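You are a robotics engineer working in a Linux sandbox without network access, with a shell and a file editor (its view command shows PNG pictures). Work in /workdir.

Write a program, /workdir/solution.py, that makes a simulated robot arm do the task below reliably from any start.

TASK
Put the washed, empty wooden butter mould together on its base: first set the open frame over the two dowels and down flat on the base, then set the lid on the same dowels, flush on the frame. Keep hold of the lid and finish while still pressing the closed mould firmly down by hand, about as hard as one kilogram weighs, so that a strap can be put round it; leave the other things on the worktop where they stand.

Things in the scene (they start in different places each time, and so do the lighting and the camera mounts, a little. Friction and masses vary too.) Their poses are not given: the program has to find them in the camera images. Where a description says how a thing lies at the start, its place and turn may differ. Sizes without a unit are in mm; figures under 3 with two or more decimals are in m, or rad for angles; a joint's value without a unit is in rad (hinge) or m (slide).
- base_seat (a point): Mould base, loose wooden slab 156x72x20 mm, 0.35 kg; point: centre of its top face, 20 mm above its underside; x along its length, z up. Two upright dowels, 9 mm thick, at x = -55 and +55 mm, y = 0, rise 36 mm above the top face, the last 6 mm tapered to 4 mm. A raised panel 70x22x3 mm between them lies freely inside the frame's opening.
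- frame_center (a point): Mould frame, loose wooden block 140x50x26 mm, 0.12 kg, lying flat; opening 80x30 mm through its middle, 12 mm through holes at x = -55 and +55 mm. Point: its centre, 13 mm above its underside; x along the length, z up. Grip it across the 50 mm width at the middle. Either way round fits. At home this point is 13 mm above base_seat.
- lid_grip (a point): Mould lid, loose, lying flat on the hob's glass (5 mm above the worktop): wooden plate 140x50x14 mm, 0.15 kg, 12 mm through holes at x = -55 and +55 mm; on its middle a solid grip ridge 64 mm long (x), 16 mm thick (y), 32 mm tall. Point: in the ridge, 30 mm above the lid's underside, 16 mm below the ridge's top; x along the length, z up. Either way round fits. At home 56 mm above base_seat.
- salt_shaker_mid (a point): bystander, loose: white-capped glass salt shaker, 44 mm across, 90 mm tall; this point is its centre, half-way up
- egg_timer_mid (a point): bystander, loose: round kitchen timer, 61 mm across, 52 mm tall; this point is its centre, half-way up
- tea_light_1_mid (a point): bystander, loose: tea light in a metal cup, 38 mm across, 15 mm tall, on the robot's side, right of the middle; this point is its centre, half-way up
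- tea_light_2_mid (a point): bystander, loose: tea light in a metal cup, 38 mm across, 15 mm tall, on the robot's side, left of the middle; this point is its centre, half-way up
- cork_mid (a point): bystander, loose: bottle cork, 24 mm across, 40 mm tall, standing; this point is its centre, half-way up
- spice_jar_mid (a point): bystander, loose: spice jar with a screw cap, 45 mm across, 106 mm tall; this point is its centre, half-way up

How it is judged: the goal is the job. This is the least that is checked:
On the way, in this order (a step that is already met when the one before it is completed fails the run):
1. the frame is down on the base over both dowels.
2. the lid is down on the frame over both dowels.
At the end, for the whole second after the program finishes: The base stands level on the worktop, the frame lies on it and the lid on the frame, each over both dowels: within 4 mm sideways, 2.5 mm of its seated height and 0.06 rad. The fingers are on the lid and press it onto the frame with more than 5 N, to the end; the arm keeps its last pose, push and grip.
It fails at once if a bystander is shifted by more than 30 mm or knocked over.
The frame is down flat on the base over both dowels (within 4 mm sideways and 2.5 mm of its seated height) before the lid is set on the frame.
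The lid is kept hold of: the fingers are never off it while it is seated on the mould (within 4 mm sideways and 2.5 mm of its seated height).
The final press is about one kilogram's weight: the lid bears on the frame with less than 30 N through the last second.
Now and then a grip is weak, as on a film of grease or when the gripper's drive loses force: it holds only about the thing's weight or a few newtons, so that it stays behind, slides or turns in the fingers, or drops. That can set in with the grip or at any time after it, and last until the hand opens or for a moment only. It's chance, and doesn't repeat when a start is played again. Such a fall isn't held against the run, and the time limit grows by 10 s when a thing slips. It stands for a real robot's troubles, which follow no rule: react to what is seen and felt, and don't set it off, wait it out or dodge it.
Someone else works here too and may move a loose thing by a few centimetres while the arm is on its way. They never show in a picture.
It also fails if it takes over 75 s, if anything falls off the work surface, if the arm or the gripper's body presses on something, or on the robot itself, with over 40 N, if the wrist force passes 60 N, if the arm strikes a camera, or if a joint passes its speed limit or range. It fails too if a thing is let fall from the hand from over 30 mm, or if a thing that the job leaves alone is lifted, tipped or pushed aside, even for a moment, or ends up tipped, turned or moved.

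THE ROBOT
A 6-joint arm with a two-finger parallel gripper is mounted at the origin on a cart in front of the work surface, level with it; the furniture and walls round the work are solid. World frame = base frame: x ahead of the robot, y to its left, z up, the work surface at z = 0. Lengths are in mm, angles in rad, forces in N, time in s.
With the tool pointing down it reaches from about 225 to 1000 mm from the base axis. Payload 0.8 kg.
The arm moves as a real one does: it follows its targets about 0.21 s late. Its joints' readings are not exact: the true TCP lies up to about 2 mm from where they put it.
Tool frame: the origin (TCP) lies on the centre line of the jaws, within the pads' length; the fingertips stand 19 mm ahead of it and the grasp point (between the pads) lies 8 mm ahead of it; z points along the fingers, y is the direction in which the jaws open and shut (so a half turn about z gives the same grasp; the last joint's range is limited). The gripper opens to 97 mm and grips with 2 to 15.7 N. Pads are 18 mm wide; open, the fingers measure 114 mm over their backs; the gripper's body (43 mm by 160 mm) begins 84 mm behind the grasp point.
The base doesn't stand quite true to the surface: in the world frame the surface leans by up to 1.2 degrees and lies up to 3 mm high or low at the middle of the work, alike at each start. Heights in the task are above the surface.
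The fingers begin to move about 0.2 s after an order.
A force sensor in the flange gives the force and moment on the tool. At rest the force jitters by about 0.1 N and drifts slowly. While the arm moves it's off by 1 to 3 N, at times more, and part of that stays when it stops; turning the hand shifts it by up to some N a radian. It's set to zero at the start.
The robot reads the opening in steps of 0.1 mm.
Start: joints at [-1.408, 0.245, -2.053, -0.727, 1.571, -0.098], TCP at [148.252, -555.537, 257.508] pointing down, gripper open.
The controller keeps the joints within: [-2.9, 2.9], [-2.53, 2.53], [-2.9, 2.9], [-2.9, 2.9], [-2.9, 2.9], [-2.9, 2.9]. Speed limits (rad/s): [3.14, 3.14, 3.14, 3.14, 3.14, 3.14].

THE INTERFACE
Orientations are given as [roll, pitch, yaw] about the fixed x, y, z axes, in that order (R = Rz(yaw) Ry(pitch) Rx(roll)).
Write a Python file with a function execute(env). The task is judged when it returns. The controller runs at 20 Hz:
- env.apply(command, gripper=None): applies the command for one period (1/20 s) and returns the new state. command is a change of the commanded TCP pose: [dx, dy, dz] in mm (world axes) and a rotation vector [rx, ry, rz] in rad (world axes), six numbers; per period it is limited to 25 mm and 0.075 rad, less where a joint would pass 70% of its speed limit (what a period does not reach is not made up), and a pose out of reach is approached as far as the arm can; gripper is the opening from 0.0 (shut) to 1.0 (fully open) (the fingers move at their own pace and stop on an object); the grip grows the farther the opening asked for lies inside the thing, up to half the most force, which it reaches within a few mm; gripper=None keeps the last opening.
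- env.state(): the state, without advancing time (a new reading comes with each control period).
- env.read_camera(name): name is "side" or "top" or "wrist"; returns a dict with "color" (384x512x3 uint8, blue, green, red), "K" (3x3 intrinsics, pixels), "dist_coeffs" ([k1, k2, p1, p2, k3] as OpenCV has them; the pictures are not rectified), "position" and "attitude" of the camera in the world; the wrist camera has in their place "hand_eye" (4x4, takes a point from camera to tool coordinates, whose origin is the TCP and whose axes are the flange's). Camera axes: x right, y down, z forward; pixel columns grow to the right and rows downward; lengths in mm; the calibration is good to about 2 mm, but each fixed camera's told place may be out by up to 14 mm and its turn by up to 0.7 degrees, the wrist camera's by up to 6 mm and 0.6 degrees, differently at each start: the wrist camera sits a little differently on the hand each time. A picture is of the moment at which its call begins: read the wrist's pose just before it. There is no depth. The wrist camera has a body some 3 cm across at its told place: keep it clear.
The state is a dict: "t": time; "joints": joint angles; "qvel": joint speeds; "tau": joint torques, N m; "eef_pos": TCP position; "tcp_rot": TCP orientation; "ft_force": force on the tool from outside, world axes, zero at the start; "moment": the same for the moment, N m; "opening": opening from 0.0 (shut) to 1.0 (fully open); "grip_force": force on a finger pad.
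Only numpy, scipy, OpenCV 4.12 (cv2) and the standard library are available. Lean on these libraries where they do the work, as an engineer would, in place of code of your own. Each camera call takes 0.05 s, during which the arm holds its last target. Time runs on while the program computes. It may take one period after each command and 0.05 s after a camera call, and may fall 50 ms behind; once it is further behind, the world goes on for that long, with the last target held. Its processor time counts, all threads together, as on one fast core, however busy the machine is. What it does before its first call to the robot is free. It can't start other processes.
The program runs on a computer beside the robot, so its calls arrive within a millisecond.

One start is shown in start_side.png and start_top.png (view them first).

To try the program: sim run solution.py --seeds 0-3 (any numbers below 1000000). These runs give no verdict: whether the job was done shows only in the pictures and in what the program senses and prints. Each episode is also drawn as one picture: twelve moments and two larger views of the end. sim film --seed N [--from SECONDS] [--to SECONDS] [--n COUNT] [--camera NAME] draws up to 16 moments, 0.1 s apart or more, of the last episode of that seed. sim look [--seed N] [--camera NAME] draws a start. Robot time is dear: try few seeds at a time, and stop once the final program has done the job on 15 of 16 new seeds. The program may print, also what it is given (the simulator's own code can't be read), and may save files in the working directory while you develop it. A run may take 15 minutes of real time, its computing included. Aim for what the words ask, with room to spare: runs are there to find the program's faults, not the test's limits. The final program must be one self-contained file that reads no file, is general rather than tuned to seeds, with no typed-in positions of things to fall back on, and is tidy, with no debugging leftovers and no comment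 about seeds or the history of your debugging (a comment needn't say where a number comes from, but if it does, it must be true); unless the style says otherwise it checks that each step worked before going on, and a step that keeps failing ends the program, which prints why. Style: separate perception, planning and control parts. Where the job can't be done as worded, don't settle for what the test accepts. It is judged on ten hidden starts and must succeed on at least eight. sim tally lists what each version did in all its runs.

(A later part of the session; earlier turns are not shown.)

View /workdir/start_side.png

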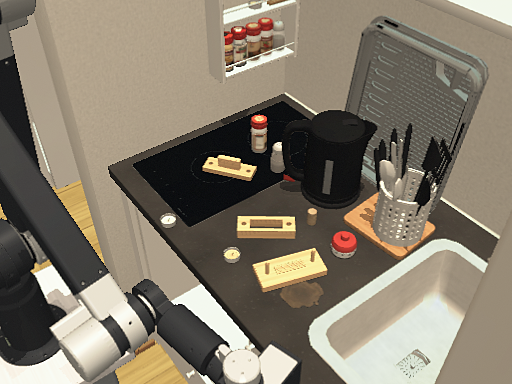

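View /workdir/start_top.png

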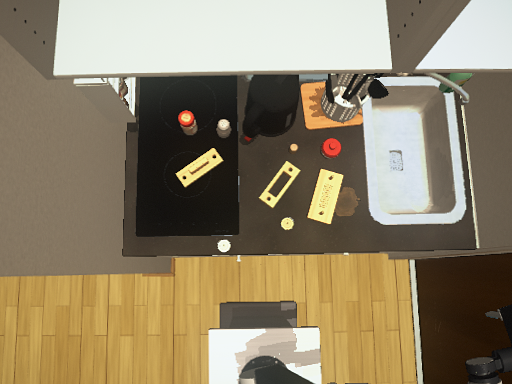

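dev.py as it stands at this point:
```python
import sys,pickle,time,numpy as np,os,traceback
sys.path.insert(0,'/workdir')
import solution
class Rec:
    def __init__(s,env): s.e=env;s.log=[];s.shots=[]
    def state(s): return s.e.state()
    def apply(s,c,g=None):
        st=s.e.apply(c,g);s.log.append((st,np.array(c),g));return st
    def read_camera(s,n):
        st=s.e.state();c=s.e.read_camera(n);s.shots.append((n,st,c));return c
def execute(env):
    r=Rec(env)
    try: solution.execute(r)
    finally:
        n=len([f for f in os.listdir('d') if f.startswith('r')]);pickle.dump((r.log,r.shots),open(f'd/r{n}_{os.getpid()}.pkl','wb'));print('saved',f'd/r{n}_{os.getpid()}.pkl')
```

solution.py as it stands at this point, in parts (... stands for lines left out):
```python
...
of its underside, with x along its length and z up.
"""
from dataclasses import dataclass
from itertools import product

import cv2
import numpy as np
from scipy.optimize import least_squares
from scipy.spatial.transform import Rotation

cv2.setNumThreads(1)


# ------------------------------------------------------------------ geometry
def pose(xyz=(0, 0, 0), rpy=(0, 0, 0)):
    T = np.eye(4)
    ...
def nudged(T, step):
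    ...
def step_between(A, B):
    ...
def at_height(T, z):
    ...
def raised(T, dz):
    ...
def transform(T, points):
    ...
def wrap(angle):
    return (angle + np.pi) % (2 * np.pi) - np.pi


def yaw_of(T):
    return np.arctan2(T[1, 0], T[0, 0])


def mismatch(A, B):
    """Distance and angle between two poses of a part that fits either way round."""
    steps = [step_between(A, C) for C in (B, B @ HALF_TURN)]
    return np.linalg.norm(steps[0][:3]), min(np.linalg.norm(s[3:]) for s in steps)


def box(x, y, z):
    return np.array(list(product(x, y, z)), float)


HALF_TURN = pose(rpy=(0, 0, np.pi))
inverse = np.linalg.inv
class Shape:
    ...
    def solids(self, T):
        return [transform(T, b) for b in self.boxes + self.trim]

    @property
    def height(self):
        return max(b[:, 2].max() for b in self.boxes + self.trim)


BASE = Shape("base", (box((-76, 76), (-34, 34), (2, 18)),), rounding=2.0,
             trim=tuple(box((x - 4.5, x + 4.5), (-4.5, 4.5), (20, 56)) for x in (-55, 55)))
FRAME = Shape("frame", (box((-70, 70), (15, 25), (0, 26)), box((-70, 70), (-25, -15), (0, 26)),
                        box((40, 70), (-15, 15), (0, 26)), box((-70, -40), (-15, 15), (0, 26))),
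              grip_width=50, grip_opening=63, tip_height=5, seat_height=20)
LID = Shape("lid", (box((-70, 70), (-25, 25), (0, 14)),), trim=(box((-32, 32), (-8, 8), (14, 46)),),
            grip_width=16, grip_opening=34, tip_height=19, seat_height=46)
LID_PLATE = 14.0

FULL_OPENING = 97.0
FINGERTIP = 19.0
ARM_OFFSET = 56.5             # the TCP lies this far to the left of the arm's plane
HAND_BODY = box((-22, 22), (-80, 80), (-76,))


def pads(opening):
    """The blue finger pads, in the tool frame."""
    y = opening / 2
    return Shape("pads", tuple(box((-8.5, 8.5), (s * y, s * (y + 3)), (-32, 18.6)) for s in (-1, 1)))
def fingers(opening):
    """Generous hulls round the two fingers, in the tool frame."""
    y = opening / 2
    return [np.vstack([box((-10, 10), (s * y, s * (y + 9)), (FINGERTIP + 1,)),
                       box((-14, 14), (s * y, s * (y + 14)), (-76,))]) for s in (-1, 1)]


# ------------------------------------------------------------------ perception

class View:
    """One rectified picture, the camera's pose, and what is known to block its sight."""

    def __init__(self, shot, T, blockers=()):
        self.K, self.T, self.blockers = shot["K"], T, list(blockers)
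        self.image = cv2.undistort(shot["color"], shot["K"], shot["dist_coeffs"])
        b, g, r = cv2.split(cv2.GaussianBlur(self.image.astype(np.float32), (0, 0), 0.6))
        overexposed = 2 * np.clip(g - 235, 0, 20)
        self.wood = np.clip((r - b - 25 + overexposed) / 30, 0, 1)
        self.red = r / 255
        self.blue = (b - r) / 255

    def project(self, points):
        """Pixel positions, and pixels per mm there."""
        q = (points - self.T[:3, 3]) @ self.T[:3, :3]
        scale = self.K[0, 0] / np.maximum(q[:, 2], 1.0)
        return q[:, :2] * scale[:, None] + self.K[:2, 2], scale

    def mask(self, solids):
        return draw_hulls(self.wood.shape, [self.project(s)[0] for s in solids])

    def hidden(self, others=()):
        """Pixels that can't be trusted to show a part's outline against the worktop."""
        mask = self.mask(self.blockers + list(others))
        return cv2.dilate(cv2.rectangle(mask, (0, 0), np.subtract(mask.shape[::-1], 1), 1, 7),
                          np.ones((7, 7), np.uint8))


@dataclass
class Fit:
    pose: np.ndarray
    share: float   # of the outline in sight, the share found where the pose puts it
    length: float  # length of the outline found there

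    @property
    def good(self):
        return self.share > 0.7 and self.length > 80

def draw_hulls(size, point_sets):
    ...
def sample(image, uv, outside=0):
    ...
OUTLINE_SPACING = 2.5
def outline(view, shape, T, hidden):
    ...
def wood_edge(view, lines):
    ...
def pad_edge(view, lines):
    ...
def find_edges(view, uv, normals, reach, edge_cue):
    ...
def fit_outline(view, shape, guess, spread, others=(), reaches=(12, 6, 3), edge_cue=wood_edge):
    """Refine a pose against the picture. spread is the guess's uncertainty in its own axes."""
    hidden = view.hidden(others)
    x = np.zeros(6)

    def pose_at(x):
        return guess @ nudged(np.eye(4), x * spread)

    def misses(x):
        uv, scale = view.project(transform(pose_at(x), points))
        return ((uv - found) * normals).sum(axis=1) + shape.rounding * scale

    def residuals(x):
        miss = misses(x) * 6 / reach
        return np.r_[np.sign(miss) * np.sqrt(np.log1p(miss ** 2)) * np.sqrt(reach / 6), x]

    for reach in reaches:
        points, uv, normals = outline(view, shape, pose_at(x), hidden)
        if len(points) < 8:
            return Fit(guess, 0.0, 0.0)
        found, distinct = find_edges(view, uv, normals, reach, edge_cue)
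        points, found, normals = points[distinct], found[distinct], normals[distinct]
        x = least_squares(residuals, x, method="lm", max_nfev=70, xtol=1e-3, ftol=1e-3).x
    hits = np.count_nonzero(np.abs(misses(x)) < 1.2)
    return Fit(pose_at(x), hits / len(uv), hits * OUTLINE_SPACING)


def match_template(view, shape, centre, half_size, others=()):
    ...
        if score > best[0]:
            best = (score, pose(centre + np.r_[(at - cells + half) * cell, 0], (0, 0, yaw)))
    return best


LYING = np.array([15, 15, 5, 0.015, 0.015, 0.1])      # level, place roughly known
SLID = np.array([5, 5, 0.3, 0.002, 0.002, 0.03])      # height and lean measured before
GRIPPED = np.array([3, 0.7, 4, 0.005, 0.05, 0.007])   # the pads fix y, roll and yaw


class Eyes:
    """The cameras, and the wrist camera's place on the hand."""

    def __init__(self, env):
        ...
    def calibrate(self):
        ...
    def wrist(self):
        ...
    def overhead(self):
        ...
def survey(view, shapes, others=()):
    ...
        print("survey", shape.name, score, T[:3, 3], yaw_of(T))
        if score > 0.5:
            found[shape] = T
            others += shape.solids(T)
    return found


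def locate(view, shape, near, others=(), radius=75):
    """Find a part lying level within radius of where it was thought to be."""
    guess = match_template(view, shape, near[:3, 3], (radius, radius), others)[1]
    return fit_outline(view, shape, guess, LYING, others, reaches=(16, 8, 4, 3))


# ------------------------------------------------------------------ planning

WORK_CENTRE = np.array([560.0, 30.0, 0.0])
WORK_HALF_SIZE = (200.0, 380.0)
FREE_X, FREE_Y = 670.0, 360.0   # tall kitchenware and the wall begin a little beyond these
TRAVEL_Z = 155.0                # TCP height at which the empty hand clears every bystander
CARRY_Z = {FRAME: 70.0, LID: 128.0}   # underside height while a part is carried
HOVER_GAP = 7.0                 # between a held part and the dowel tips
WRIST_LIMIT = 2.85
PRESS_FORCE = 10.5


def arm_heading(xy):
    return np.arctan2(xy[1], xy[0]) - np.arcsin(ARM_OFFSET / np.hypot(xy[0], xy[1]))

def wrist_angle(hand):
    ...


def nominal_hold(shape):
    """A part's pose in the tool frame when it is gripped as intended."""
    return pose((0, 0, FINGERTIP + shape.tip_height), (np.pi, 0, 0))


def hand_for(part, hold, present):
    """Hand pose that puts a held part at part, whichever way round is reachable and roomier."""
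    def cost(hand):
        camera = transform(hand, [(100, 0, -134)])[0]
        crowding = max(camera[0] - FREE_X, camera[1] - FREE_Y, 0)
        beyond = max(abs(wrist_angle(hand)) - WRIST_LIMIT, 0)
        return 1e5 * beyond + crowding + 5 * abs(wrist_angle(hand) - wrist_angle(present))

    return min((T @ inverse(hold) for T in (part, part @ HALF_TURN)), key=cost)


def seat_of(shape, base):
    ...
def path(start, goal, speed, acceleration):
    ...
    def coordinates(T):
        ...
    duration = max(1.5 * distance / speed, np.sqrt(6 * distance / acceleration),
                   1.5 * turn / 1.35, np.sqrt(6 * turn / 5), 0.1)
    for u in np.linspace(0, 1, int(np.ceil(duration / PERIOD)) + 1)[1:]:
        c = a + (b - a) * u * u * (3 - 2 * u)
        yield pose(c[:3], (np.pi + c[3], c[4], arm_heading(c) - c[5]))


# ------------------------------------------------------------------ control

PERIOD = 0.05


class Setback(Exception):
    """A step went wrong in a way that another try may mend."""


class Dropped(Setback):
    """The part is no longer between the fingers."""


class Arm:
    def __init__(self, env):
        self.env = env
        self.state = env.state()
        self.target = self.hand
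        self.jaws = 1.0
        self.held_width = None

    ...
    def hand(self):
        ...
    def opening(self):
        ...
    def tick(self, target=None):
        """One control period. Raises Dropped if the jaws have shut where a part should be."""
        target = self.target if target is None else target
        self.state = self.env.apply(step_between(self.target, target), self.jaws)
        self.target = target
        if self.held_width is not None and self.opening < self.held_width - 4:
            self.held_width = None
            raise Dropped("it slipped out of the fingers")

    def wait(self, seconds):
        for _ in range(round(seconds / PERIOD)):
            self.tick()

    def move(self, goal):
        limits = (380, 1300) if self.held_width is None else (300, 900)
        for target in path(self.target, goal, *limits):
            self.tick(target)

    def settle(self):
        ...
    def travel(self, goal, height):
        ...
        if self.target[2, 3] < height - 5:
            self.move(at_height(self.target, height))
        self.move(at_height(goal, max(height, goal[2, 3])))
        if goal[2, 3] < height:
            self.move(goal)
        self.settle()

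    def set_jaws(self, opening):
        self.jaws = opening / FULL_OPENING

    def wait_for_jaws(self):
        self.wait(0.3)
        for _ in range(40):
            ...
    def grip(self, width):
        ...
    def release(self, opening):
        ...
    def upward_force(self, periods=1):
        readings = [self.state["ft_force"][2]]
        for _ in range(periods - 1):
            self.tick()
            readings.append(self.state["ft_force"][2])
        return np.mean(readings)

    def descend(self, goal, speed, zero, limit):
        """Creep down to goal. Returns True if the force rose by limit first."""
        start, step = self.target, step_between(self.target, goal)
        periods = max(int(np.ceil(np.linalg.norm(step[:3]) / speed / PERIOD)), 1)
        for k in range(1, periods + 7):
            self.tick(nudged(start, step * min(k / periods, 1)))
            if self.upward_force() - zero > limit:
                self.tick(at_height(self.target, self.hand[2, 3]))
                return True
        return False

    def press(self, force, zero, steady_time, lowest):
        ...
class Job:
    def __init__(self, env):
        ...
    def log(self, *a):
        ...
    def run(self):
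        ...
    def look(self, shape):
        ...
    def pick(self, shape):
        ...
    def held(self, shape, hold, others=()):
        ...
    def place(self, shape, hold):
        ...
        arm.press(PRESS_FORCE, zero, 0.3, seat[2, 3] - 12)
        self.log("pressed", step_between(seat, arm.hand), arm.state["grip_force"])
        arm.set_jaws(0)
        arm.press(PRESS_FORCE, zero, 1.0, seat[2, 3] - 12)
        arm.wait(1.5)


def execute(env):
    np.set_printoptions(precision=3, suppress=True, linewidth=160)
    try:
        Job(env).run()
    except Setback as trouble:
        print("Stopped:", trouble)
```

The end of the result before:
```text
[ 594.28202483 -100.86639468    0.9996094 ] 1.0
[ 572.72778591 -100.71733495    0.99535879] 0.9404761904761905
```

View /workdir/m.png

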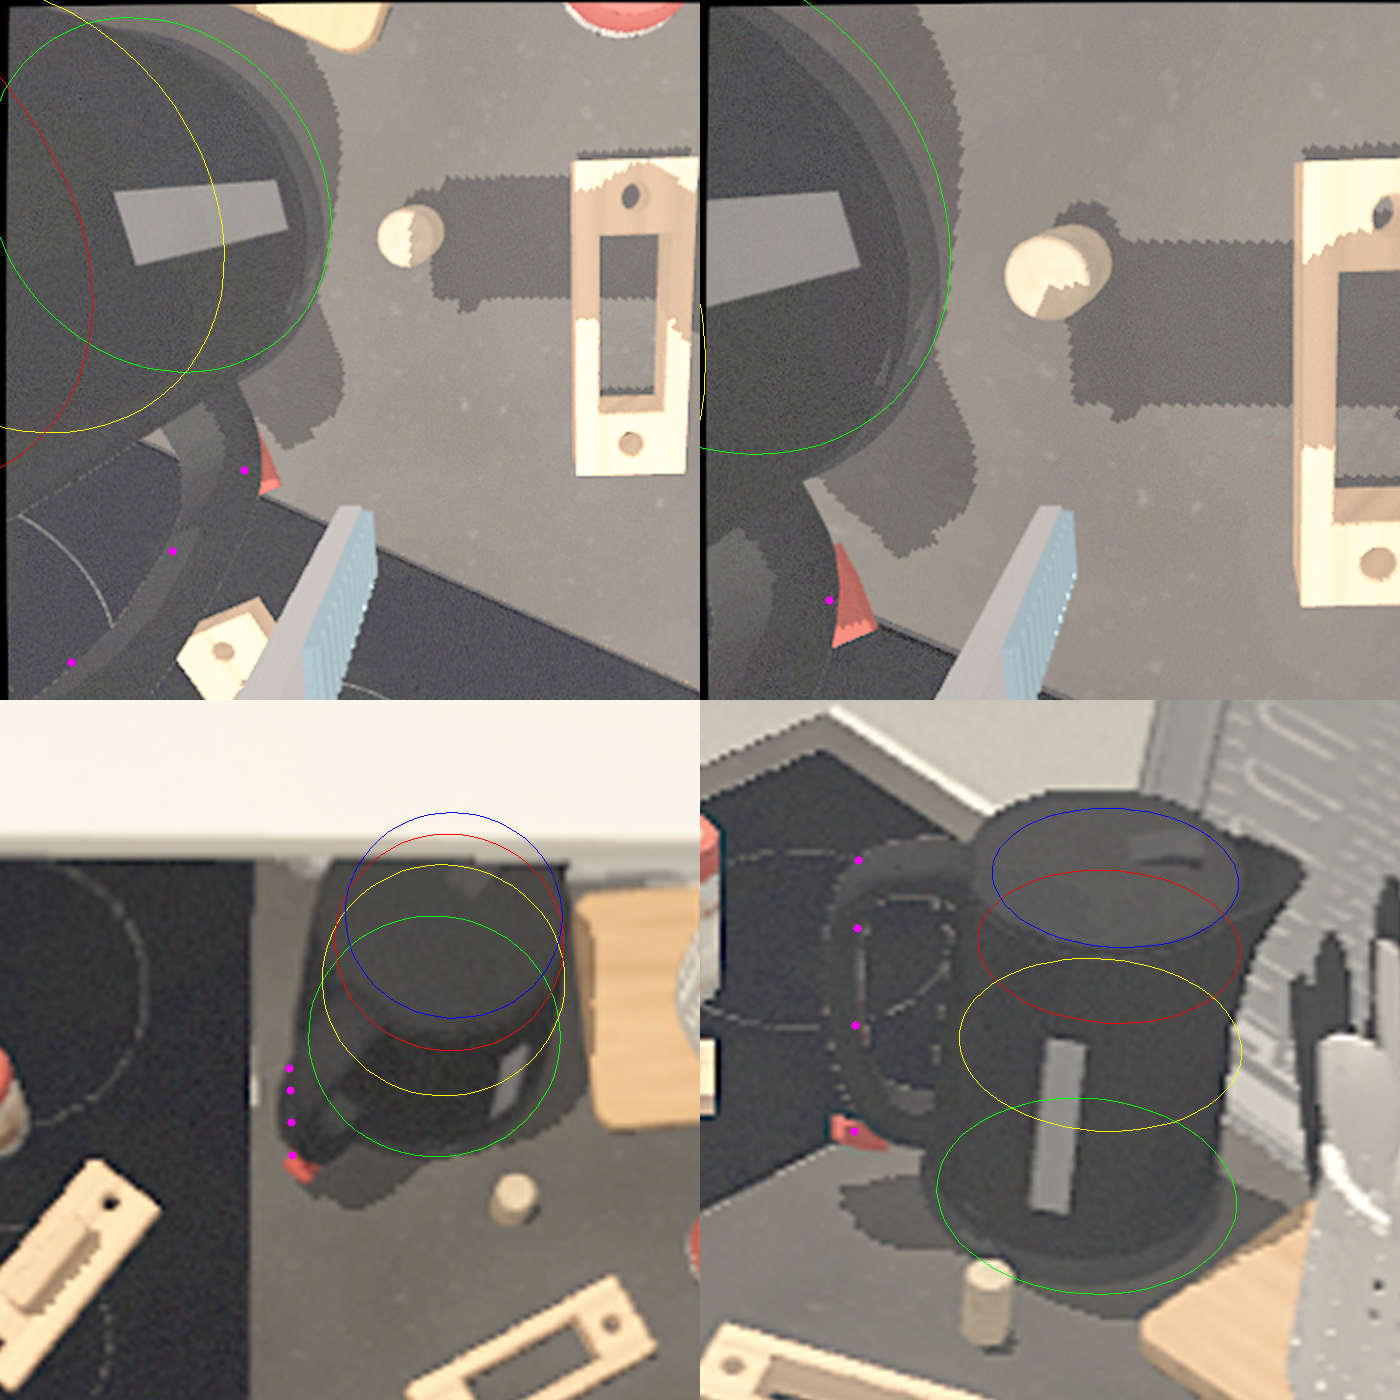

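```bash
cd /workdir; python3 - <<'E'
s=open('solution.py').read()
def rep(a,b):
    global s
    assert s.count(a)==1,a
    s=s.replace(a,b)
rep("from scipy.optimize","from scipy.linalg import eigvalsh\nfrom scipy.optimize")
rep('''def mismatch(A, B):
    """Distance and angle between two poses of a part that fits either way round."""
    steps = [step_between(A, C) for C in (B, B @ HALF_TURN)]
    return np.linalg.norm(steps[0][:3]), min(np.linalg.norm(s[3:]) for s in steps)
''','''def close(A, B, distance, angle):
    step = step_between(A, B)
    return np.linalg.norm(step[:3]) < distance and np.linalg.norm(step[3:]) < angle


def facing(T, reference):
    """The part pose T, turned end for end if that points it more like reference."""
    return T if T[:3, 0] @ reference[:3, 0] >= 0 else T @ HALF_TURN
''')
a=s.index('BASE = Shape');b=s.index('FULL_OPENING =')
s=s[:a]+'''SLAB = box((-75, 75), (-33, 33), (3, 17))
DOWELS = tuple(box((x - 4.5, x + 4.5), (-4.5, 4.5), (20, 56)) for x in (-55, 55))
BASE = Shape("base", (SLAB,), DOWELS, rounding=3.0)
FRAMED_BASE = Shape("base", (SLAB,), (*DOWELS, box((-70, 70), (-25, 25), (20, 46))), rounding=3.0)
FRAME = Shape("frame", (box((-70, 70), (15, 25), (0, 26)), box((-70, 70), (-25, -15), (0, 26)),
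                        box((40, 70), (-15, 15), (0, 26)), box((-70, -40), (-15, 15), (0, 26))),
              grip_width=50, grip_opening=63, tip_height=5, seat_height=20)
# The lid is gripped with the fingertips on its plate, so the press doesn't rely on friction.
LID = Shape("lid", (box((-70, 70), (-25, 25), (0, 14)),), (box((-32, 32), (-8, 8), (14, 46)),),
            grip_width=16, grip_opening=30, tip_height=14, seat_height=46)

'''+s[b:]
rep('HAND_BODY = box((-22, 22), (-80, 80), (-76,))','HAND_EXTREMES = np.vstack([box((-22, 22), (-80, 80), (-76,)), (100, -12, -134)])  # body, camera')
rep('''    share: float   # of the outline in sight, the share found where the pose puts it
    length: float  # length of the outline found there

    @property
    def good(self):
        return self.share > 0.7 and self.length > 80
''','''    share: float   # of the outline in sight, the share found, in the direction with the least
    length: float  # length of outline found, in the direction with the least

    @property
    def good(self):
        return self.share > 0.6 and self.length > 9
''')
rep("return Fit(guess, 0.0, 0.0)","return Fit(guess, 1.0, 0.0)")
rep('''        points, uv, normals = outline(view, shape, pose_at(x), hidden)
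''','''        points, uv, normals = outline(view, shape, pose_at(x), hidden)
        expected = normals.T @ normals
''')
rep('''    hits = np.count_nonzero(np.abs(misses(x)) < 1.2)
    return Fit(pose_at(x), hits / len(uv), hits * OUTLINE_SPACING)''','''    hits = normals[np.abs(misses(x)) < 1.2]
    seen = hits.T @ hits
    share = eigvalsh(seen + np.eye(2), expected + np.eye(2))[0]
    return Fit(pose_at(x), share, eigvalsh(seen)[0] * OUTLINE_SPACING)''')
rep('''GRIPPED = np.array([3, 0.7, 4, 0.005, 0.05, 0.007])   # the pads fix y, roll and yaw''','''GRIPPED = np.array([2, 0.7, 5, 0.005, 0.05, 0.007])   # the pads fix y, roll and yaw
SEATED = np.array([3, 1, 0.5, 0.003, 0.003, 0.01])    # on the dowels''')
a=s.index('def locate(');b=s.index('# ------------------------------------------------------------------ planning')
s=s[:a]+'''def locate(view, shape, expected, spread, others=()):
    """Fit a level part where it is expected or, failing that, wherever it lies nearby."""
    fit = fit_outline(view, shape, expected, spread, others)
    if fit.good and fit.share > 0.8 and close(fit.pose, expected, 6, 0.06):
        return fit
    match = facing(match_template(view, shape, expected[:3, 3], (80, 80), others)[1], expected)
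    guess = nudged(expected, np.r_[match[:3, 3] - expected[:3, 3], 0, 0, 0]) @ pose(
        rpy=(0, 0, yaw_of(match) - yaw_of(expected)))
    refit = fit_outline(view, shape, guess, spread, others, reaches=(16, 8, 4, 3))
    return max(fit, refit, key=lambda f: (f.good, f.share))


'''+s[b:]
rep("FREE_X, FREE_Y = 670.0, 360.0 ","FREE_X, FREE_Y = 680.0, 370.0 ")
rep("WRIST_LIMIT = 2.85","WRIST_LIMIT = 2.83")
a=s.index('def hand_for(');b=s.index('# ------------------------------------------------------------------ control')
s=s[:a]+'''def overreach(hand):
    """How far the hand or its camera sticks out of the free space, in x and in y."""
    return np.maximum(transform(hand, HAND_EXTREMES)[:, :2].max(axis=0) - (FREE_X, FREE_Y), 0)


def effort(start, goal):
    """Cost of bringing the hand to goal: reachable first, then roomy, then little turning."""
    beyond = max(abs(wrist_angle(goal)) - WRIST_LIMIT, 0)
    return 1e5 * beyond + overreach(goal).sum() + 4 * abs(wrist_angle(goal) - wrist_angle(start))


def hand_at(part, hold):
    return part @ inverse(hold)


def way_round(part, hold, present, destination=None):
    """The part pose, turned end for end if that suits the hand there and at its destination."""
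    def cost(T):
        hand = hand_at(T, hold)
        if destination is None:
            return effort(present, hand)
        onward = hand_at(way_round(destination, hold, hand), hold)
        return effort(present, hand) + 2 * effort(hand, onward)

    return min((part, part @ HALF_TURN), key=cost)


def seat_of(shape, base):
    return base @ pose((0, 0, shape.seat_height))


def hover_over(shape, base):
    """Where a held part waits, just clear of the dowel tips."""
    return base @ pose((0, 0, BASE.height + HOVER_GAP))


def sidestep(hand):
    """A hand pose from which the held part hides less of the base, on the roomier side."""
    return min((hand @ pose((0, y, -5)) for y in (-60, 60)), key=lambda T: T[0, 3] + T[1, 3])


def path(start, goal, speed, acceleration, keep_clear=False):
    """Poses, one per period, along a straight line; the wrist turns within its range.

    With keep_clear the line bends where the turning hand would leave the free space.
    """
    def coordinates(T):
        tilt = Rotation.from_matrix(T[:3, :3] @ np.diag([1, -1, -1])).as_euler("xyz")[:2]
        return np.r_[T[:3, 3], tilt, np.clip(wrist_angle(T), -2.87, 2.87)]

    a, b = coordinates(start), coordinates(goal)
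    distance = np.linalg.norm(b[:3] - a[:3])
    turn = abs(b[5] - a[5] - arm_heading(b) + arm_heading(a)) + np.linalg.norm(b[3:5] - a[3:5])
    duration = max(1.5 * distance / speed, np.sqrt(6 * distance / acceleration),
                   1.5 * turn / 1.35, np.sqrt(6 * turn / 5), 0.1)
    bend = keep_clear and (distance > 60 or turn > 0.3)
    for u in np.linspace(0, 1, int(np.ceil(duration / PERIOD)) + 1)[1:]:
        u = u * u * (3 - 2 * u)
        c = a + (b - a) * u
        T = pose(c[:3], (np.pi + c[3], c[4], arm_heading(c) - c[5]))
        if bend:
            allowed = overreach(start) * (1 - u) ** 4 + overreach(goal) * u ** 4
            T[:2, 3] -= np.maximum(overreach(T) - allowed, 0)
        yield T


'''+s[b:]
a=s.index('    def move(self, goal)');b=s.index('    def set_jaws')
s=s[:a]+'''    def move(self, goal, keep_clear=False):
        limits = (380, 1300) if self.held_width is None else (300, 900)
        for target in path(self.target, goal, *limits, keep_clear):
            self.tick(target)

    def settle(self):
        self.wait(0.25)
        for _ in range(20):
            if np.abs(self.state["qvel"]).max() < 0.012:
                break
            self.tick()

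    def anchor(self):
        """Take the resting hand's measured pose as the commanded one, which isn't reported."""
        self.wait(0.3)
        self.target = self.hand

    def travel(self, goal, height):
        """Up to height, across, and down to goal."""
        if self.target[2, 3] < height - 5:
            self.move(at_height(self.target, height))
        self.move(at_height(goal, max(height, goal[2, 3])), keep_clear=True)
        if goal[2, 3] < height:
            self.move(goal)
        self.settle()

'''+s[b:]
a=s.index('    def descend(');b=s.index('def execute')
s=s[:a]+'''    def descend(self, goal, speed, overshoot=0.0):
        """Go straight down to goal, then creep overshoot farther; stop at a touch.

        Returns the height above goal at which the hand stopped, and whether it touched.
        """
        zero = self.upward_force(3)
        start, step = self.target, step_between(self.target, goal)
        drop = max(-step[2], 1.0)
        slow_from = drop - 4 if overshoot else drop
        depths = np.r_[np.arange(0, slow_from, speed * PERIOD),
                       np.arange(slow_from, drop + overshoot, CREEP_SPEED * PERIOD),
                       np.full(7, drop + overshoot)]
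        touches = 0
        for depth in depths:
            self.tick(raised(nudged(start, step * np.clip(depth / drop, 0, 1)), min(drop - depth, 0)))
            excess = self.upward_force() - zero
            touches = touches + 1 if excess > TOUCH_FORCE else 0
            if touches == 2 or excess > 2 * TOUCH_FORCE:
                self.tick(at_height(self.target, self.hand[2, 3]))
                return self.hand[2, 3] - goal[2, 3], True
        return self.hand[2, 3] - goal[2, 3], False

    def press(self, force, zero, lowest):
        """Push down until the force has stayed near force with the command left alone."""
        steady = 0.0
        for _ in range(round(9 / PERIOD)):
            error = force - (self.upward_force() - zero)
            steady = steady + PERIOD if abs(error) < 1.5 else 0.0
            if steady >= 1.5:
                return
            if self.hand[2, 3] < lowest:
                raise Setback("the push met nothing")
            gain = 0.03 if steady < 0.4 else 0.0
            self.tick(raised(self.target, -np.clip(gain * error, -0.3, 0.3)))
        if abs(error) > 3:
            raise Setback("the push did not become steady")


# ------------------------------------------------------------------ the job

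class Job:
    def __init__(self, env):
        self.arm, self.eyes = Arm(env), Eyes(env)
        self.known = {}        # latest pose of each part lying loose
        self.base = None       # latest pose of the base
        self.mould = BASE      # the base's look so far
        self.hold = None       # pose of the held part in the tool frame

    def log(self, *a):
        print(f"{self.arm.state['t']:.2f}", *a)

    def run(self):
        self.attempt("calibrating the wrist camera", self.calibrate)
        self.attempt("finding the parts", self.find_parts)
        self.attempt("measuring the base", self.measure_base)
        self.arm.anchor()
        self.attempt("setting the frame", self.set_frame, lambda: self.free_hand(FRAME))
        self.mould = FRAMED_BASE
        self.attempt("setting the lid", self.set_lid, lambda: self.free_hand(LID))

    def attempt(self, what, step, mend=None):
        for tries_left in range(TRIES - 1, -1, -1):
            try:
                return step()
            except Setback as trouble:
                print(f"{self.arm.state['t']:.1f} s, {what}: {trouble}")
                if mend:
                    mend()
                if not tries_left:
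                    raise Setback(f"{what} failed {TRIES} times, last because {trouble}") from None

    # finding things

    def calibrate(self):
        if not self.eyes.calibrate():
            raise Setback("the finger pads can't be made out")

    def find_parts(self):
        self.known = survey(self.eyes.overhead(), (BASE, FRAME, LID))
        if len(self.known) < 3:
            raise Setback("the top camera doesn't show all three")
        self.base = self.known.pop(BASE)

    def measure_base(self):
        """Look at the base from above with the hand empty."""
        hold = nominal_hold(FRAME)
        self.base = way_round(self.base, hold, self.arm.target)
        self.arm.travel(raised(hand_at(self.base, hold), 100), TRAVEL_Z)
        fit = locate(self.eyes.wrist()[0], self.mould, self.base, LYING)
        self.log("base", fit.pose[:3, 3], fit.pose[:3, 2], fit.share, fit.length)
        if not fit.good:
            raise Setback("the base isn't where it was seen")
        self.base = fit.pose

    def sight(self, shape):
        """Update a loose part's pose from the wrist camera."""
        fit = locate(self.eyes.wrist()[0], shape, self.known[shape], LYING, self.mould.solids(self.base))
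        self.log("sight", shape.name, fit.pose[:3, 3], fit.pose[:3, 2], fit.share, fit.length)
        if not fit.good:
            raise Setback(f"the {shape.name} isn't where it was seen")
        self.known[shape] = fit.pose
        return fit.pose

    def sight_held(self, shape, view, hand):
        """The held part's pose in the tool frame, as far as the picture shows it."""
        fit = fit_outline(view, shape, hand @ self.hold, GRIPPED, self.mould.solids(self.base))
        self.log("held", step_between(nominal_hold(shape), inverse(hand) @ fit.pose), fit.share, fit.length)
        return Fit(inverse(hand) @ fit.pose, fit.share, fit.length)

    # handling a part

    def approach(self, shape):
        """Bring the open fingers to just above a loose part. Returns the grasp pose."""
        arm, hold = self.arm, nominal_hold(shape)
        arm.set_jaws(shape.grip_opening)
        for _ in range(TRIES):
            self.known[shape] = way_round(self.known[shape], hold, arm.target, self.base)
            arm.travel(at_height(hand_at(self.known[shape], hold), TRAVEL_Z), TRAVEL_Z)
            grasp = hand_at(self.sight(shape), hold)
            if abs(wrist_angle(grasp)) > WRIST_LIMIT + 0.03:
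                continue
            arm.travel(raised(grasp, shape.height - shape.tip_height + 8), TRAVEL_Z)
            planned, grasp = grasp, hand_at(self.sight(shape), hold)
            if close(planned, grasp, 6, 0.08):
                arm.move(at_height(grasp, arm.target[2, 3]))
                return grasp
        raise Setback(f"the {shape.name} keeps moving")

    def pick(self, shape):
        arm = self.arm
        grasp = self.approach(shape)
        height, touched = arm.descend(grasp, 40, overshoot=4 if shape is LID else 0)
        self.log("down", height, touched, step_between(grasp, arm.hand))
        if height > 4:
            raise Setback("the fingers met something on the way down")
        if not close(hand_at(self.sight(shape), nominal_hold(shape)), grasp, 5, 0.08):
            raise Setback(f"the {shape.name} has moved")
        arm.grip(shape.grip_width)
        self.hold = inverse(arm.hand) @ self.known[shape]
        arm.move(raised(arm.target, 12))
        arm.settle()
        held = self.sight_held(shape, *self.eyes.wrist())
        if held.share < 0.5 or not close(held.pose, self.hold, 3.5, 0.08):
            raise Setback(f"the {shape.name} slid in the fingers")
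        self.hold = held.pose

    def carry_height(self, shape):
        return CARRY_Z[shape] + self.hold[2, 3]

    def line_up(self, shape):
        """Bring the held part over the dowels. Returns the hand pose that seats it."""
        arm = self.arm
        for _ in range(2 * TRIES):
            if not close(arm.target, hand_at(hover_over(shape, self.base), self.hold), 70, 0.04):
                self.base = way_round(self.base, self.hold, arm.target)
            hover = hand_at(hover_over(shape, self.base), self.hold)
            far = not close(arm.target, hover, 70, 0.6)
            arm.travel(hover, self.carry_height(shape) if far else hover[2, 3])
            if not self.sight_mould(shape):
                arm.move(sidestep(hover))
                arm.settle()
                if not self.sight_mould(shape):
                    raise Setback("the base can't be made out")
                continue
            seen_from, hover = hover, hand_at(hover_over(shape, self.base), self.hold)
            if close(seen_from, hover, 2.5, 0.025):
                arm.move(hover)
                return hand_at(seat_of(shape, self.base), self.hold)
        raise Setback(f"the {shape.name} can't be lined up with the dowels")

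    def sight_mould(self, shape):
        """Update the hold, if the part has slid, and the base's pose. True if the base was seen."""
        view, hand = self.eyes.wrist()
        held = self.sight_held(shape, view, hand)
        if held.share > 0.6 and not close(held.pose, self.hold, 2.5, 0.05):
            if not close(held.pose, nominal_hold(shape), 16, 0.25):
                raise Setback(f"the {shape.name} slid in the fingers")
            self.hold = held.pose
        fit = locate(view, self.mould, self.base, SLID, shape.solids(hand @ self.hold))
        self.log("mould", step_between(self.base, fit.pose), fit.share, fit.length)
        if fit.good:
            self.base = fit.pose
        return fit.good

    def free_hand(self, shape):
        """After a setback: put a held part back where it lay, open the jaws and rise."""
        arm = self.arm
        try:
            if arm.held_width is not None:
                back = hand_at(self.known[shape], self.hold)
                if not close(arm.target, back, 25, 0.2):
                    arm.travel(raised(back, 25), self.carry_height(shape))
                arm.descend(back, 25, overshoot=3)
                arm.release(shape.grip_opening)
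        except Dropped:
            pass
        if arm.dropped_at is not None:
            self.known[shape] = pose((*arm.dropped_at[:2, 3], 0), (0, 0, yaw_of(arm.dropped_at)))
            arm.dropped_at = None
        arm.release(shape.grip_opening)
        arm.move(at_height(arm.target, TRAVEL_Z))

    # the two steps

    def set_frame(self):
        arm = self.arm
        self.pick(FRAME)
        for _ in range(TRIES):
            seat = self.line_up(FRAME)
            height, touched = arm.descend(seat, 28, overshoot=7)
            self.log("contact", touched, step_between(seat, arm.hand))
            if height < 22:
                break
            arm.move(raised(arm.target, 15))
        else:
            raise Setback("the frame doesn't go onto the dowels")
        arm.release(FRAME.grip_opening)
        self.known[FRAME] = seat_of(FRAME, self.base)
        arm.move(raised(arm.target, 55))
        arm.settle()
        view = self.eyes.wrist()[0]
        base = locate(view, FRAMED_BASE, self.base, SLID)
        frame = fit_outline(view, FRAME, seat_of(FRAME, base.pose), SEATED, BASE.solids(base.pose))
        self.log("check", step_between(self.base, base.pose), base.share, base.length,
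                 step_between(seat_of(FRAME, base.pose), frame.pose), frame.share, frame.length)
        self.base = raised(base.pose, height)

    def set_lid(self):
        arm = self.arm
        self.pick(LID)
        for _ in range(TRIES):
            seat = self.line_up(LID)
            zero = arm.upward_force(4)
            height, touched = arm.descend(seat, 20, overshoot=5)
            self.log("contact", touched, step_between(seat, arm.hand))
            arm.press(PRESS_FORCE, zero, seat[2, 3] - 22)
            self.log("pressed", step_between(seat, arm.hand), arm.upward_force() - zero)
            return


'''+s[b:]
rep('''        self.held_width = None

    @property
    def hand''','''        self.held_width = None
        self.dropped_at = None

    @property
    def hand''')
rep('''            self.held_width = None
            raise Dropped''','''            self.held_width, self.dropped_at = None, self.hand
            raise Dropped''')
rep("PERIOD = 0.05\n","PERIOD = 0.05\nCREEP_SPEED = 9.0\nTOUCH_FORCE = 3.0\nTRIES = 4\n")
open('solution.py','w').write(s)
E
python3 - <<'E'
s=open('/workdir/dev.py').read()
s=s.replace("    try: solution.execute(r)\n","""    try:
        solution.execute(r)
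        r.read_camera('wrist');r.read_camera('side');F=[r.apply(np.zeros(6))['ft_force'][2] for _ in range(24)];print('after',np.round(F[::4],1))
        g=[(round(s['t'],2),round(s['grip_force'],1)) for i,(s,c,j) in enumerate(r.log) if j==0 and r.log[i-12][2]==0 and s['grip_force']<7]
        if g: print('WEAK',g[:40])
""")
open('/workdir/dev.py','w').write(s)
E
sim run dev.py --seeds 2-7
```

```text
seed 2: ran (33.65 s)
  peaks (forces smoothed over 0.04 s; joint_speed as a share of its limit): {'wrist_N': 9.55, 'joint_speed': 0.41}; upsets: ['mould_frame was moved 19 mm at 1.9 s']
  printed:
    calib 1.0 55.56590444742766 [  84.423  -12.519 -134.306] [ 5.021 -1.019  0.301  0.001  0.001 -0.004]
    survey base 0.7494570016860962 [602. -96.   0.] 1.48352986419518
    survey frame 0.8337348103523254 [ 455. -141.    0.] 0.5235987755982988
    survey lid 0.8705868721008301 [518. 234.   0.] 0.8726646259971649
    3.55 base [ 589.356 -101.098    0.439] [-0.002 -0.02   1.   ] 0.9917236826905546 117.76750478611035
    5.95 sight frame [ 459.981 -153.493    3.05 ] [ 0.016 -0.015  1.   ] 0.8596098520683807 135.26705621093112
    7.50 sight frame [ 460.614 -153.416    1.219] [ 0.004 -0.015  1.   ] 0.964993616088398 178.32928180946308
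    8.95 down -0.17388119404386515 False [-1.484  0.6   -0.174  0.001  0.003 -0.   ]
    8.95 sight frame [ 460.686 -153.345    1.105] [ 0.004 -0.016  1.   ] 0.9860286821369665 134.31972130168072
    10.20 held [-1.011 -0.043 -0.083  0.001  0.001 -0.   ] 0.9703910623306746 131.70462803404536
    12.65 held [-1.021 -0.197 -0.824  0.001  0.004 -0.001] 0.5531786453111601 19.109391097812846
    12.65 mould [ 0.103 -0.031  0.047 -0.     0.     0.   ] 1.0 64.96544926082152
    15.05 contact True [ 0.476 -0.003  0.447 -0.001 -0.002  0.   ]
    16.65 check [ 0.059 -0.12  -0.06  -0.    -0.    -0.001] 0.9999999999999999 70.49581423899505 [ 0.392 -0.075  0.152  0.     0.    -0.002] 1.0 24.90344328647074
    19.20 sight lid [504.865 229.033  11.955] [0.013 0.002 1.   ] 1.0000000000000002 95.13580391260989
    20.65 sight lid [504.784 228.951  11.326] [ 0.006 -0.001  1.   ] 0.9999999999999998 87.6634309861568
    22.75 down -1.1792364637054291 True [ 0.233  0.189 -1.179  0.002 -0.002 -0.   ]
    22.75 sight lid [505.159 229.243  10.653] [ 0.001 -0.006  1.   ] 1.0 60.29242081476576
    24.05 held [-0.06  -0.151 -0.823  0.001 -0.011  0.001] 1.0 60.56547056755107
    27.85 held [-0.465 -0.145 -1.213  0.001 -0.013 -0.001] 0.8374063858960741 8.460638807668994
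    27.85 mould [ 0.038 -0.013  0.012 -0.     0.     0.   ] 0.9999999999999998 65.00426484519382
    29.60 contact True [ 0.502 -0.532  0.969 -0.001 -0.003  0.   ]
    31.05 pressed [ 0.615 -0.559  0.976 -0.001 -0.003  0.   ] 9.58062431619669
    after [7.8 7.6 7.8 7.9 8.1 7.9]
    saved d/r3_2168.pkl
seed 3: ran (37.0 s)
  peaks (forces smoothed over 0.04 s; joint_speed as a share of its limit): {'wrist_N': 9.84, 'joint_speed': 0.33}; upsets: ['mould_frame was moved 25 mm at 1.4 s']
  printed:
    calib 0.9999999999999998 59.72158661572962 [  84.422  -12.525 -134.305] [-0.138 -1.142  3.195 -0.007  0.003 -0.001]
    survey base 0.7944847345352173 [ 611. -105.    0.] 2.1816615649929116
    survey frame 0.8058164119720459 [ 482. -261.    0.] 0.6108652381980153
    survey lid 0.8949466943740845 [575. 246.   0.] 0.4363323129985824
    3.55 base [607.749 -95.554   0.801] [ 0.    -0.001  1.   ] 1.0 117.94578097098321
    6.55 sight frame [ 468.125 -225.817   -2.596] [-0.013 -0.026  1.   ] 0.9855890326547054 183.85569735104067
    8.30 sight frame [ 467.019 -227.301    0.397] [ 0.002 -0.011  1.   ] 0.9432850157153412 183.84475643938256
    9.65 down 0.21607456120716506 False [-0.419  0.239  0.216  0.001  0.001 -0.   ]
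    9.65 sight frame [ 467.04  -227.186    0.274] [ 0.003 -0.012  1.   ] 0.9359923283802059 131.87144148074026
    10.90 held [-0.117 -0.128  0.174 -0.002  0.002  0.   ] 0.9355614338221298 133.35724768598436
    13.90 held [-0.076 -0.206 -0.331 -0.003  0.007 -0.   ] 0.8218357447409426 17.566086190404498
    13.90 mould [ 0.162 -0.2   -0.08   0.     0.    -0.005] 0.9999999999999998 64.94957970714388
    16.30 contact True [ 0.48  -0.044  0.36  -0.001 -0.002  0.   ]
    17.90 check [-0.093 -0.131  0.105  0.001  0.001  0.005] 1.0 70.57253185060586 [ 0.431  0.5    0.17   0.     0.    -0.003] 1.0 24.924276903208504
    20.55 sight lid [574.764 256.198  11.468] [-0.012 -0.008  1.   ] 1.0 77.73419270919804
    21.90 sight lid [574.597 256.51   11.49 ] [-0.01  -0.015  1.   ] 0.9730461680931046 87.62106868173909
    24.05 down -1.287364115662676 True [ 0.362  0.164 -1.287  0.001 -0.003 -0.   ]
    24.05 sight lid [574.092 256.259  10.911] [-0.005 -0.008  1.   ] 0.8901904629323534 54.74673818719225
    25.35 held [-1.139 -0.16  -0.593 -0.005 -0.006 -0.   ] 0.8565332416780315 52.575693307013005
    29.15 held [-0.633 -0.134 -0.638 -0.005 -0.016  0.002] 0.9999999999999999 11.58004925590456
    29.15 mould [ 0.034  0.013 -0.051  0.     0.    -0.002] 1.0 64.96765432489184
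    30.95 contact True [ 0.531 -0.169  0.496 -0.001 -0.003 -0.   ]
    34.40 pressed [ 0.987 -0.294  0.488 -0.001 -0.005 -0.   ] 11.372957662839777
    after [9.6 9.8 9.5 9.6 9.8 9.7]
    saved d/r4_2169.pkl
seed 4: ran (11.1 s)
  peaks (forces smoothed over 0.04 s; joint_speed as a share of its limit): {'wrist_N': 0.6, 'joint_speed': 0.28}
  printed:
    calib 0.9235959566026416 57.114368740008814 [  84.423  -12.524 -134.305] [-0.698 -0.289 -4.037 -0.004  0.003  0.004]
    survey base 0.6994568109512329 [590. 147.   0.] 2.356194490192345
    survey frame 0.821185827255249 [ 497. -102.    0.] 0.9599310885968813
    survey lid 0.5502058267593384 [ 728. -273.    0.] 2.5307274153917776
    4.25 base [597.086 151.78  -95.035] [-0.001 -0.007  1.   ] 0.510364129840216 65.24827427616862
    4.2 s, measuring the base: the base isn't where it was seen
    5.65 base [592.945 146.011 -20.634] [-0.007  0.007  1.   ] 0.5016839964630442 94.84161823628439
    5.7 s, measuring the base: the base isn't where it was seen
    7.05 base [592.94  146.008 -20.633] [-0.007  0.007  1.   ] 0.5016813083943337 94.84107665410329
    7.0 s, measuring the base: the base isn't where it was seen
    8.45 base [592.856 146.141 -21.037] [-0.007  0.008  1.   ] 0.501683557019301 94.84013100263456
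    8.4 s, measuring the base: the base isn't where it was seen
    Stopped: measuring the base failed 4 times, last because the base isn't where it was seen
    after [0.1 0.  0.3 0.3 0.3 0.3]
    saved d/r2_2170.pkl
seed 5: stopped at 75.00 s: out of time (75.0 s)
  peaks (forces smoothed over 0.04 s; joint_speed as a share of its limit): {'wrist_N': 18.7, 'joint_speed': 0.48}
  printed:
    calib 0.9999999999999998 62.645975804784456 [  84.423  -12.522 -134.306] [-3.597 -1.978 -1.876 -0.002  0.002 -0.005]
    survey base 0.841417670249939 [ 455. -132.    0.] 0.9599310885968813
    survey frame 0.8402079343795776 [569. -27.   0.] 2.705260340591211
    survey lid 0.8344614505767822 [608. 216.   0.] 0.0
    3.50 base [ 456.798 -134.907    0.456] [ 0.003 -0.001  1.   ] 1.0 117.90198435120178
    6.40 sight frame [569.595 -26.865   2.28 ] [0.007 0.003 1.   ] 0.913239769688921 157.7265917405757
    7.80 sight frame [569.544 -26.372   2.118] [-0.    -0.006  1.   ] 0.6860418576621954 134.2041986976114
    9.20 down -0.19800577883265902 False [-1.322  0.218 -0.198  0.001  0.002 -0.   ]
    9.20 sight frame [569.415 -26.273   2.203] [ 0.003 -0.007  1.   ] 0.6721649635147235 98.96071016209518
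    10.45 held [ 1.103 -0.059 -0.423 -0.003  0.001 -0.   ] 0.5717412561635064 83.13598812913827
    13.80 held [ 1.05  -0.074 -0.672 -0.003  0.001  0.   ] 0.8207143123010721 19.3245473886634
    13.80 mould [-0.775 -0.514 -0.041  0.    -0.     0.001] 1.0 64.94188350618916
    16.10 contact True [ 0.294 -0.12   0.976 -0.001 -0.003 -0.   ]
    17.75 check [ 0.041  0.004  0.035  0.    -0.     0.001] 0.9999999999999999 70.47625813302587 [ 0.722  0.24   0.244  0.001 -0.    -0.002] 0.9999999999999998 24.936216720086367
    21.20 sight lid [609.974 218.712  11.42 ] [-0.015  0.     1.   ] 1.0 87.69559176043126
    22.55 sight lid [609.238 218.884  10.105] [-0.02  0.    1.  ] 1.0000000000000002 87.62533947965002
    24.60 down -0.26032537113775334 True [ 0.303  0.31  -0.26   0.001 -0.003  0.   ]
    24.60 sight lid [609.439 219.179  10.078] [-0.011 -0.002  1.   ] 0.9999999999999999 99.71426330672008
    25.90 held [-0.094 -0.287 -0.062  0.003 -0.008 -0.001] 0.9704747258743872 77.31760171274243
    30.45 held [ 0.071 -0.016  0.353  0.003 -0.02  -0.001] 0.9999999999999999 29.69544802823629
    30.45 mould [-0.063  0.052 -0.047  0.    -0.    -0.001] 1.0000000000000002 64.98011230079695
    32.30 contact True [ 0.706 -0.258  0.008 -0.001 -0.004 -0.   ]
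    41.3 s, setting the lid: the push did not become steady
    49.85 sight lid [608.811 225.723  11.809] [-0.022 -0.001  1.   ] 0.9999999999999998 82.69710708656065
    51.10 sight lid [608.126 225.845  10.669] [-0.016 -0.001  1.   ] 1.0 87.61419094611622
    53.20 down -0.7840184252595037 True [ 0.465  0.293 -0.784  0.002 -0.003  0.   ]
    53.20 sight lid [608.112 226.103  10.032] [-0.01  -0.004  1.   ] 0.9515306975819741 94.78058051304673
    54.55 held [-0.406 -0.195 -0.081  0.    -0.002 -0.002] 1.0 79.46647989893627
    59.10 held [-0.136  0.006  0.126  0.    -0.011 -0.002] 0.7701472080754601 22.267603823134618
    59.10 mould [-2.099  1.013 -0.038  0.    -0.    -0.001] 0.9999999999999999 64.99590401402149
    61.00 contact True [ 0.682 -0.323  0.013 -0.002 -0.004 -0.   ]
    70.0 s, setting the lid: the push did not become steady
    saved d/r7_2172.pkl
seed 6: ran (33.9 s)
  peaks (forces smoothed over 0.04 s; joint_speed as a share of its limit): {'wrist_N': 10.03, 'joint_speed': 0.26}
  printed:
    calib 0.9999999999999998 59.19901122785967 [  84.422  -12.525 -134.305] [ 0.389 -2.637  5.191 -0.007  0.002  0.   ]
    survey base 0.703917384147644 [ 434. -186.    0.] 1.8325957145940461
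    survey frame 0.8592185974121094 [ 653. -117.    0.] 1.48352986419518
    survey lid 0.8926345109939575 [605. 183.   0.] 0.6108652381980153
    2.85 base [ 431.58  -183.533    0.039] [-0.001 -0.011  1.   ] 1.0 120.42014909482147
    5.20 sight frame [ 651.34  -113.634    1.753] [ 0.    -0.002  1.   ] 0.937598286620687 147.66518357250553
    6.70 sight frame [ 651.124 -113.671    1.123] [ 0.002 -0.01   1.   ] 0.9530313565831522 184.5696012580721
    8.05 down -0.5784277915975373 False [-1.735  0.55  -0.578  0.001  0.003  0.   ]
    8.05 sight frame [ 651.04  -113.555    0.755] [ 0.005 -0.012  1.   ] 0.9641385543655401 135.9554962645603
    9.30 held [-0.06  -0.008  0.389 -0.006 -0.002 -0.001] 0.936226771425842 133.34814005930096
    11.95 held [-0.022 -0.122  0.172 -0.007  0.009 -0.001] 0.8015422013326596 21.233194316261773
    11.95 mould [-0.08   0.217 -0.03   0.     0.     0.   ] 1.0 64.9373967910786
    14.30 contact True [ 0.184 -0.698  0.715 -0.002 -0.002 -0.001]
    15.95 check [ 0.091 -0.284  0.065  0.     0.    -0.001] 0.9999999999999999 70.52705300763645 [-0.028 -0.061  0.204  0.     0.    -0.002] 1.0 24.907365990226133
    19.10 sight lid [604.189 186.208  10.983] [-0.016 -0.014  1.   ] 1.0 85.21224750251868
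    20.45 sight lid [603.527 186.154  10.022] [-0.013 -0.022  1.   ] 1.0 87.6139742257503
    22.60 down -0.7139872502889943 True [ 0.389  0.116 -0.714  0.    -0.003 -0.   ]
    22.60 sight lid [604.575 186.727   9.73 ] [-0.005 -0.014  1.   ] 1.0 61.87423163203664
    23.90 held [ 0.615 -0.214 -0.633 -0.    -0.017 -0.001] 0.9999999999999998 61.90572933140067
    28.10 held [ 0.131 -0.074 -0.3   -0.    -0.026  0.001] 1.0 11.984629860131903
    28.10 mould [-0.022 -0.206 -0.045  0.     0.     0.   ] 1.0 64.98086768776432
    29.85 contact True [ 0.391 -0.536  0.67  -0.002 -0.002 -0.   ]
    31.30 pressed [ 0.54  -0.627  0.671 -0.002 -0.003 -0.   ] 11.174706076023249
    after [10.8 10.6 10.4 10.5 10.6 10.5]
    saved d/r5_2201.pkl
seed 7: ran (36.25 s)
  peaks (forces smoothed over 0.04 s; joint_speed as a share of its limit): {'wrist_N': 14.09, 'joint_speed': 0.35}
  printed:
    calib 0.967028428737699 58.78485458376032 [  84.421  -12.522 -134.305] [ 0.198  1.898  1.927 -0.001  0.005  0.005]
    survey base 0.8093682527542114 [500. -45.   0.] 0.6981317007977318
    survey frame 0.8195015788078308 [ 584. -147.    0.] 0.8726646259971649
    survey lid 0.880742073059082 [620. 159.   0.] 2.792526803190927
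    3.45 base [494.237 -45.712   1.375] [-0.003 -0.002  1.   ] 1.0 117.99441228932093
    5.50 sight frame [ 577.956 -148.771    2.16 ] [ 0.003 -0.012  1.   ] 0.769577421647259 122.77225373675495
    7.00 sight frame [ 577.467 -148.705    0.966] [ 0.002 -0.011  1.   ] 0.9022741866320869 175.06352740422824
    8.40 down -0.3251257802004446 False [-1.258  0.452 -0.325  0.001  0.002  0.   ]
    8.40 sight frame [ 577.366 -148.608    0.912] [ 0.004 -0.009  1.   ] 0.9069376312696626 133.21645173591696
    9.65 held [ 0.29  -0.1   -0.324 -0.003 -0.003  0.001] 0.9096711839570037 135.50152893304923
    12.00 held [ 0.286 -0.171 -0.876 -0.003  0.003 -0.001] 0.8193676896379861 17.33284777880958
    12.00 mould [ 0.115  0.281  0.022  0.     0.    -0.001] 0.9999999999999998 64.87398773933833
    14.30 contact True [ 0.315 -0.099  1.002 -0.001 -0.002  0.   ]
    15.90 check [ 0.107 -0.042  0.133 -0.     0.     0.001] 0.9999999999999998 70.62762459794504 [-0.066 -0.598  0.256 -0.     0.     0.003] 0.9999999999999999 24.947433077938364
    19.30 sight lid [616.601 155.825  10.598] [ 0.014 -0.008  1.   ] 0.9999999999999999 85.20363138836461
    20.70 sight lid [616.491 155.764   9.935] [ 0.015 -0.009  1.   ] 1.0 90.18752811571376
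    22.85 down -1.0486470881652323 True [ 0.557  0.245 -1.049  0.001 -0.004 -0.   ]
    22.85 sight lid [616.773 156.178   9.65 ] [ 0.005 -0.006  1.   ] 0.9608017318751345 58.77167917327466
    24.15 held [ 0.23  -0.17  -0.737  0.003 -0.011 -0.   ] 1.0 61.38097537161518
    28.50 held [-0.178 -0.188 -0.748  0.003 -0.018  0.002] 0.9999999999999999 11.449638829535228
    28.50 mould [ 0.089 -0.021 -0.045 -0.     0.    -0.001] 1.0000000000000002 64.95280051667342
    30.30 contact True [ 0.738 -0.206  0.516 -0.001 -0.004 -0.   ]
    33.65 pressed [ 0.343 -0.092  0.487 -0.    -0.001 -0.   ] 9.589879160406682
    after [8.6 8.9 9.  8.9 8.8 8.9]
    saved d/r6_2209.pkl
seed 2 drawn, picture: /workdir/pics/film_11_2.png
seed 3 drawn, picture: /workdir/pics/film_11_3.png
seed 4 drawn, picture: /workdir/pics/film_11_4.png
seed 5 drawn, picture: /workdir/pics/film_11_5.png
seed 6 drawn, picture: /workdir/pics/film_11_6.png
seed 7 drawn, picture: /workdir/pics/film_11_7.png
6 run
```

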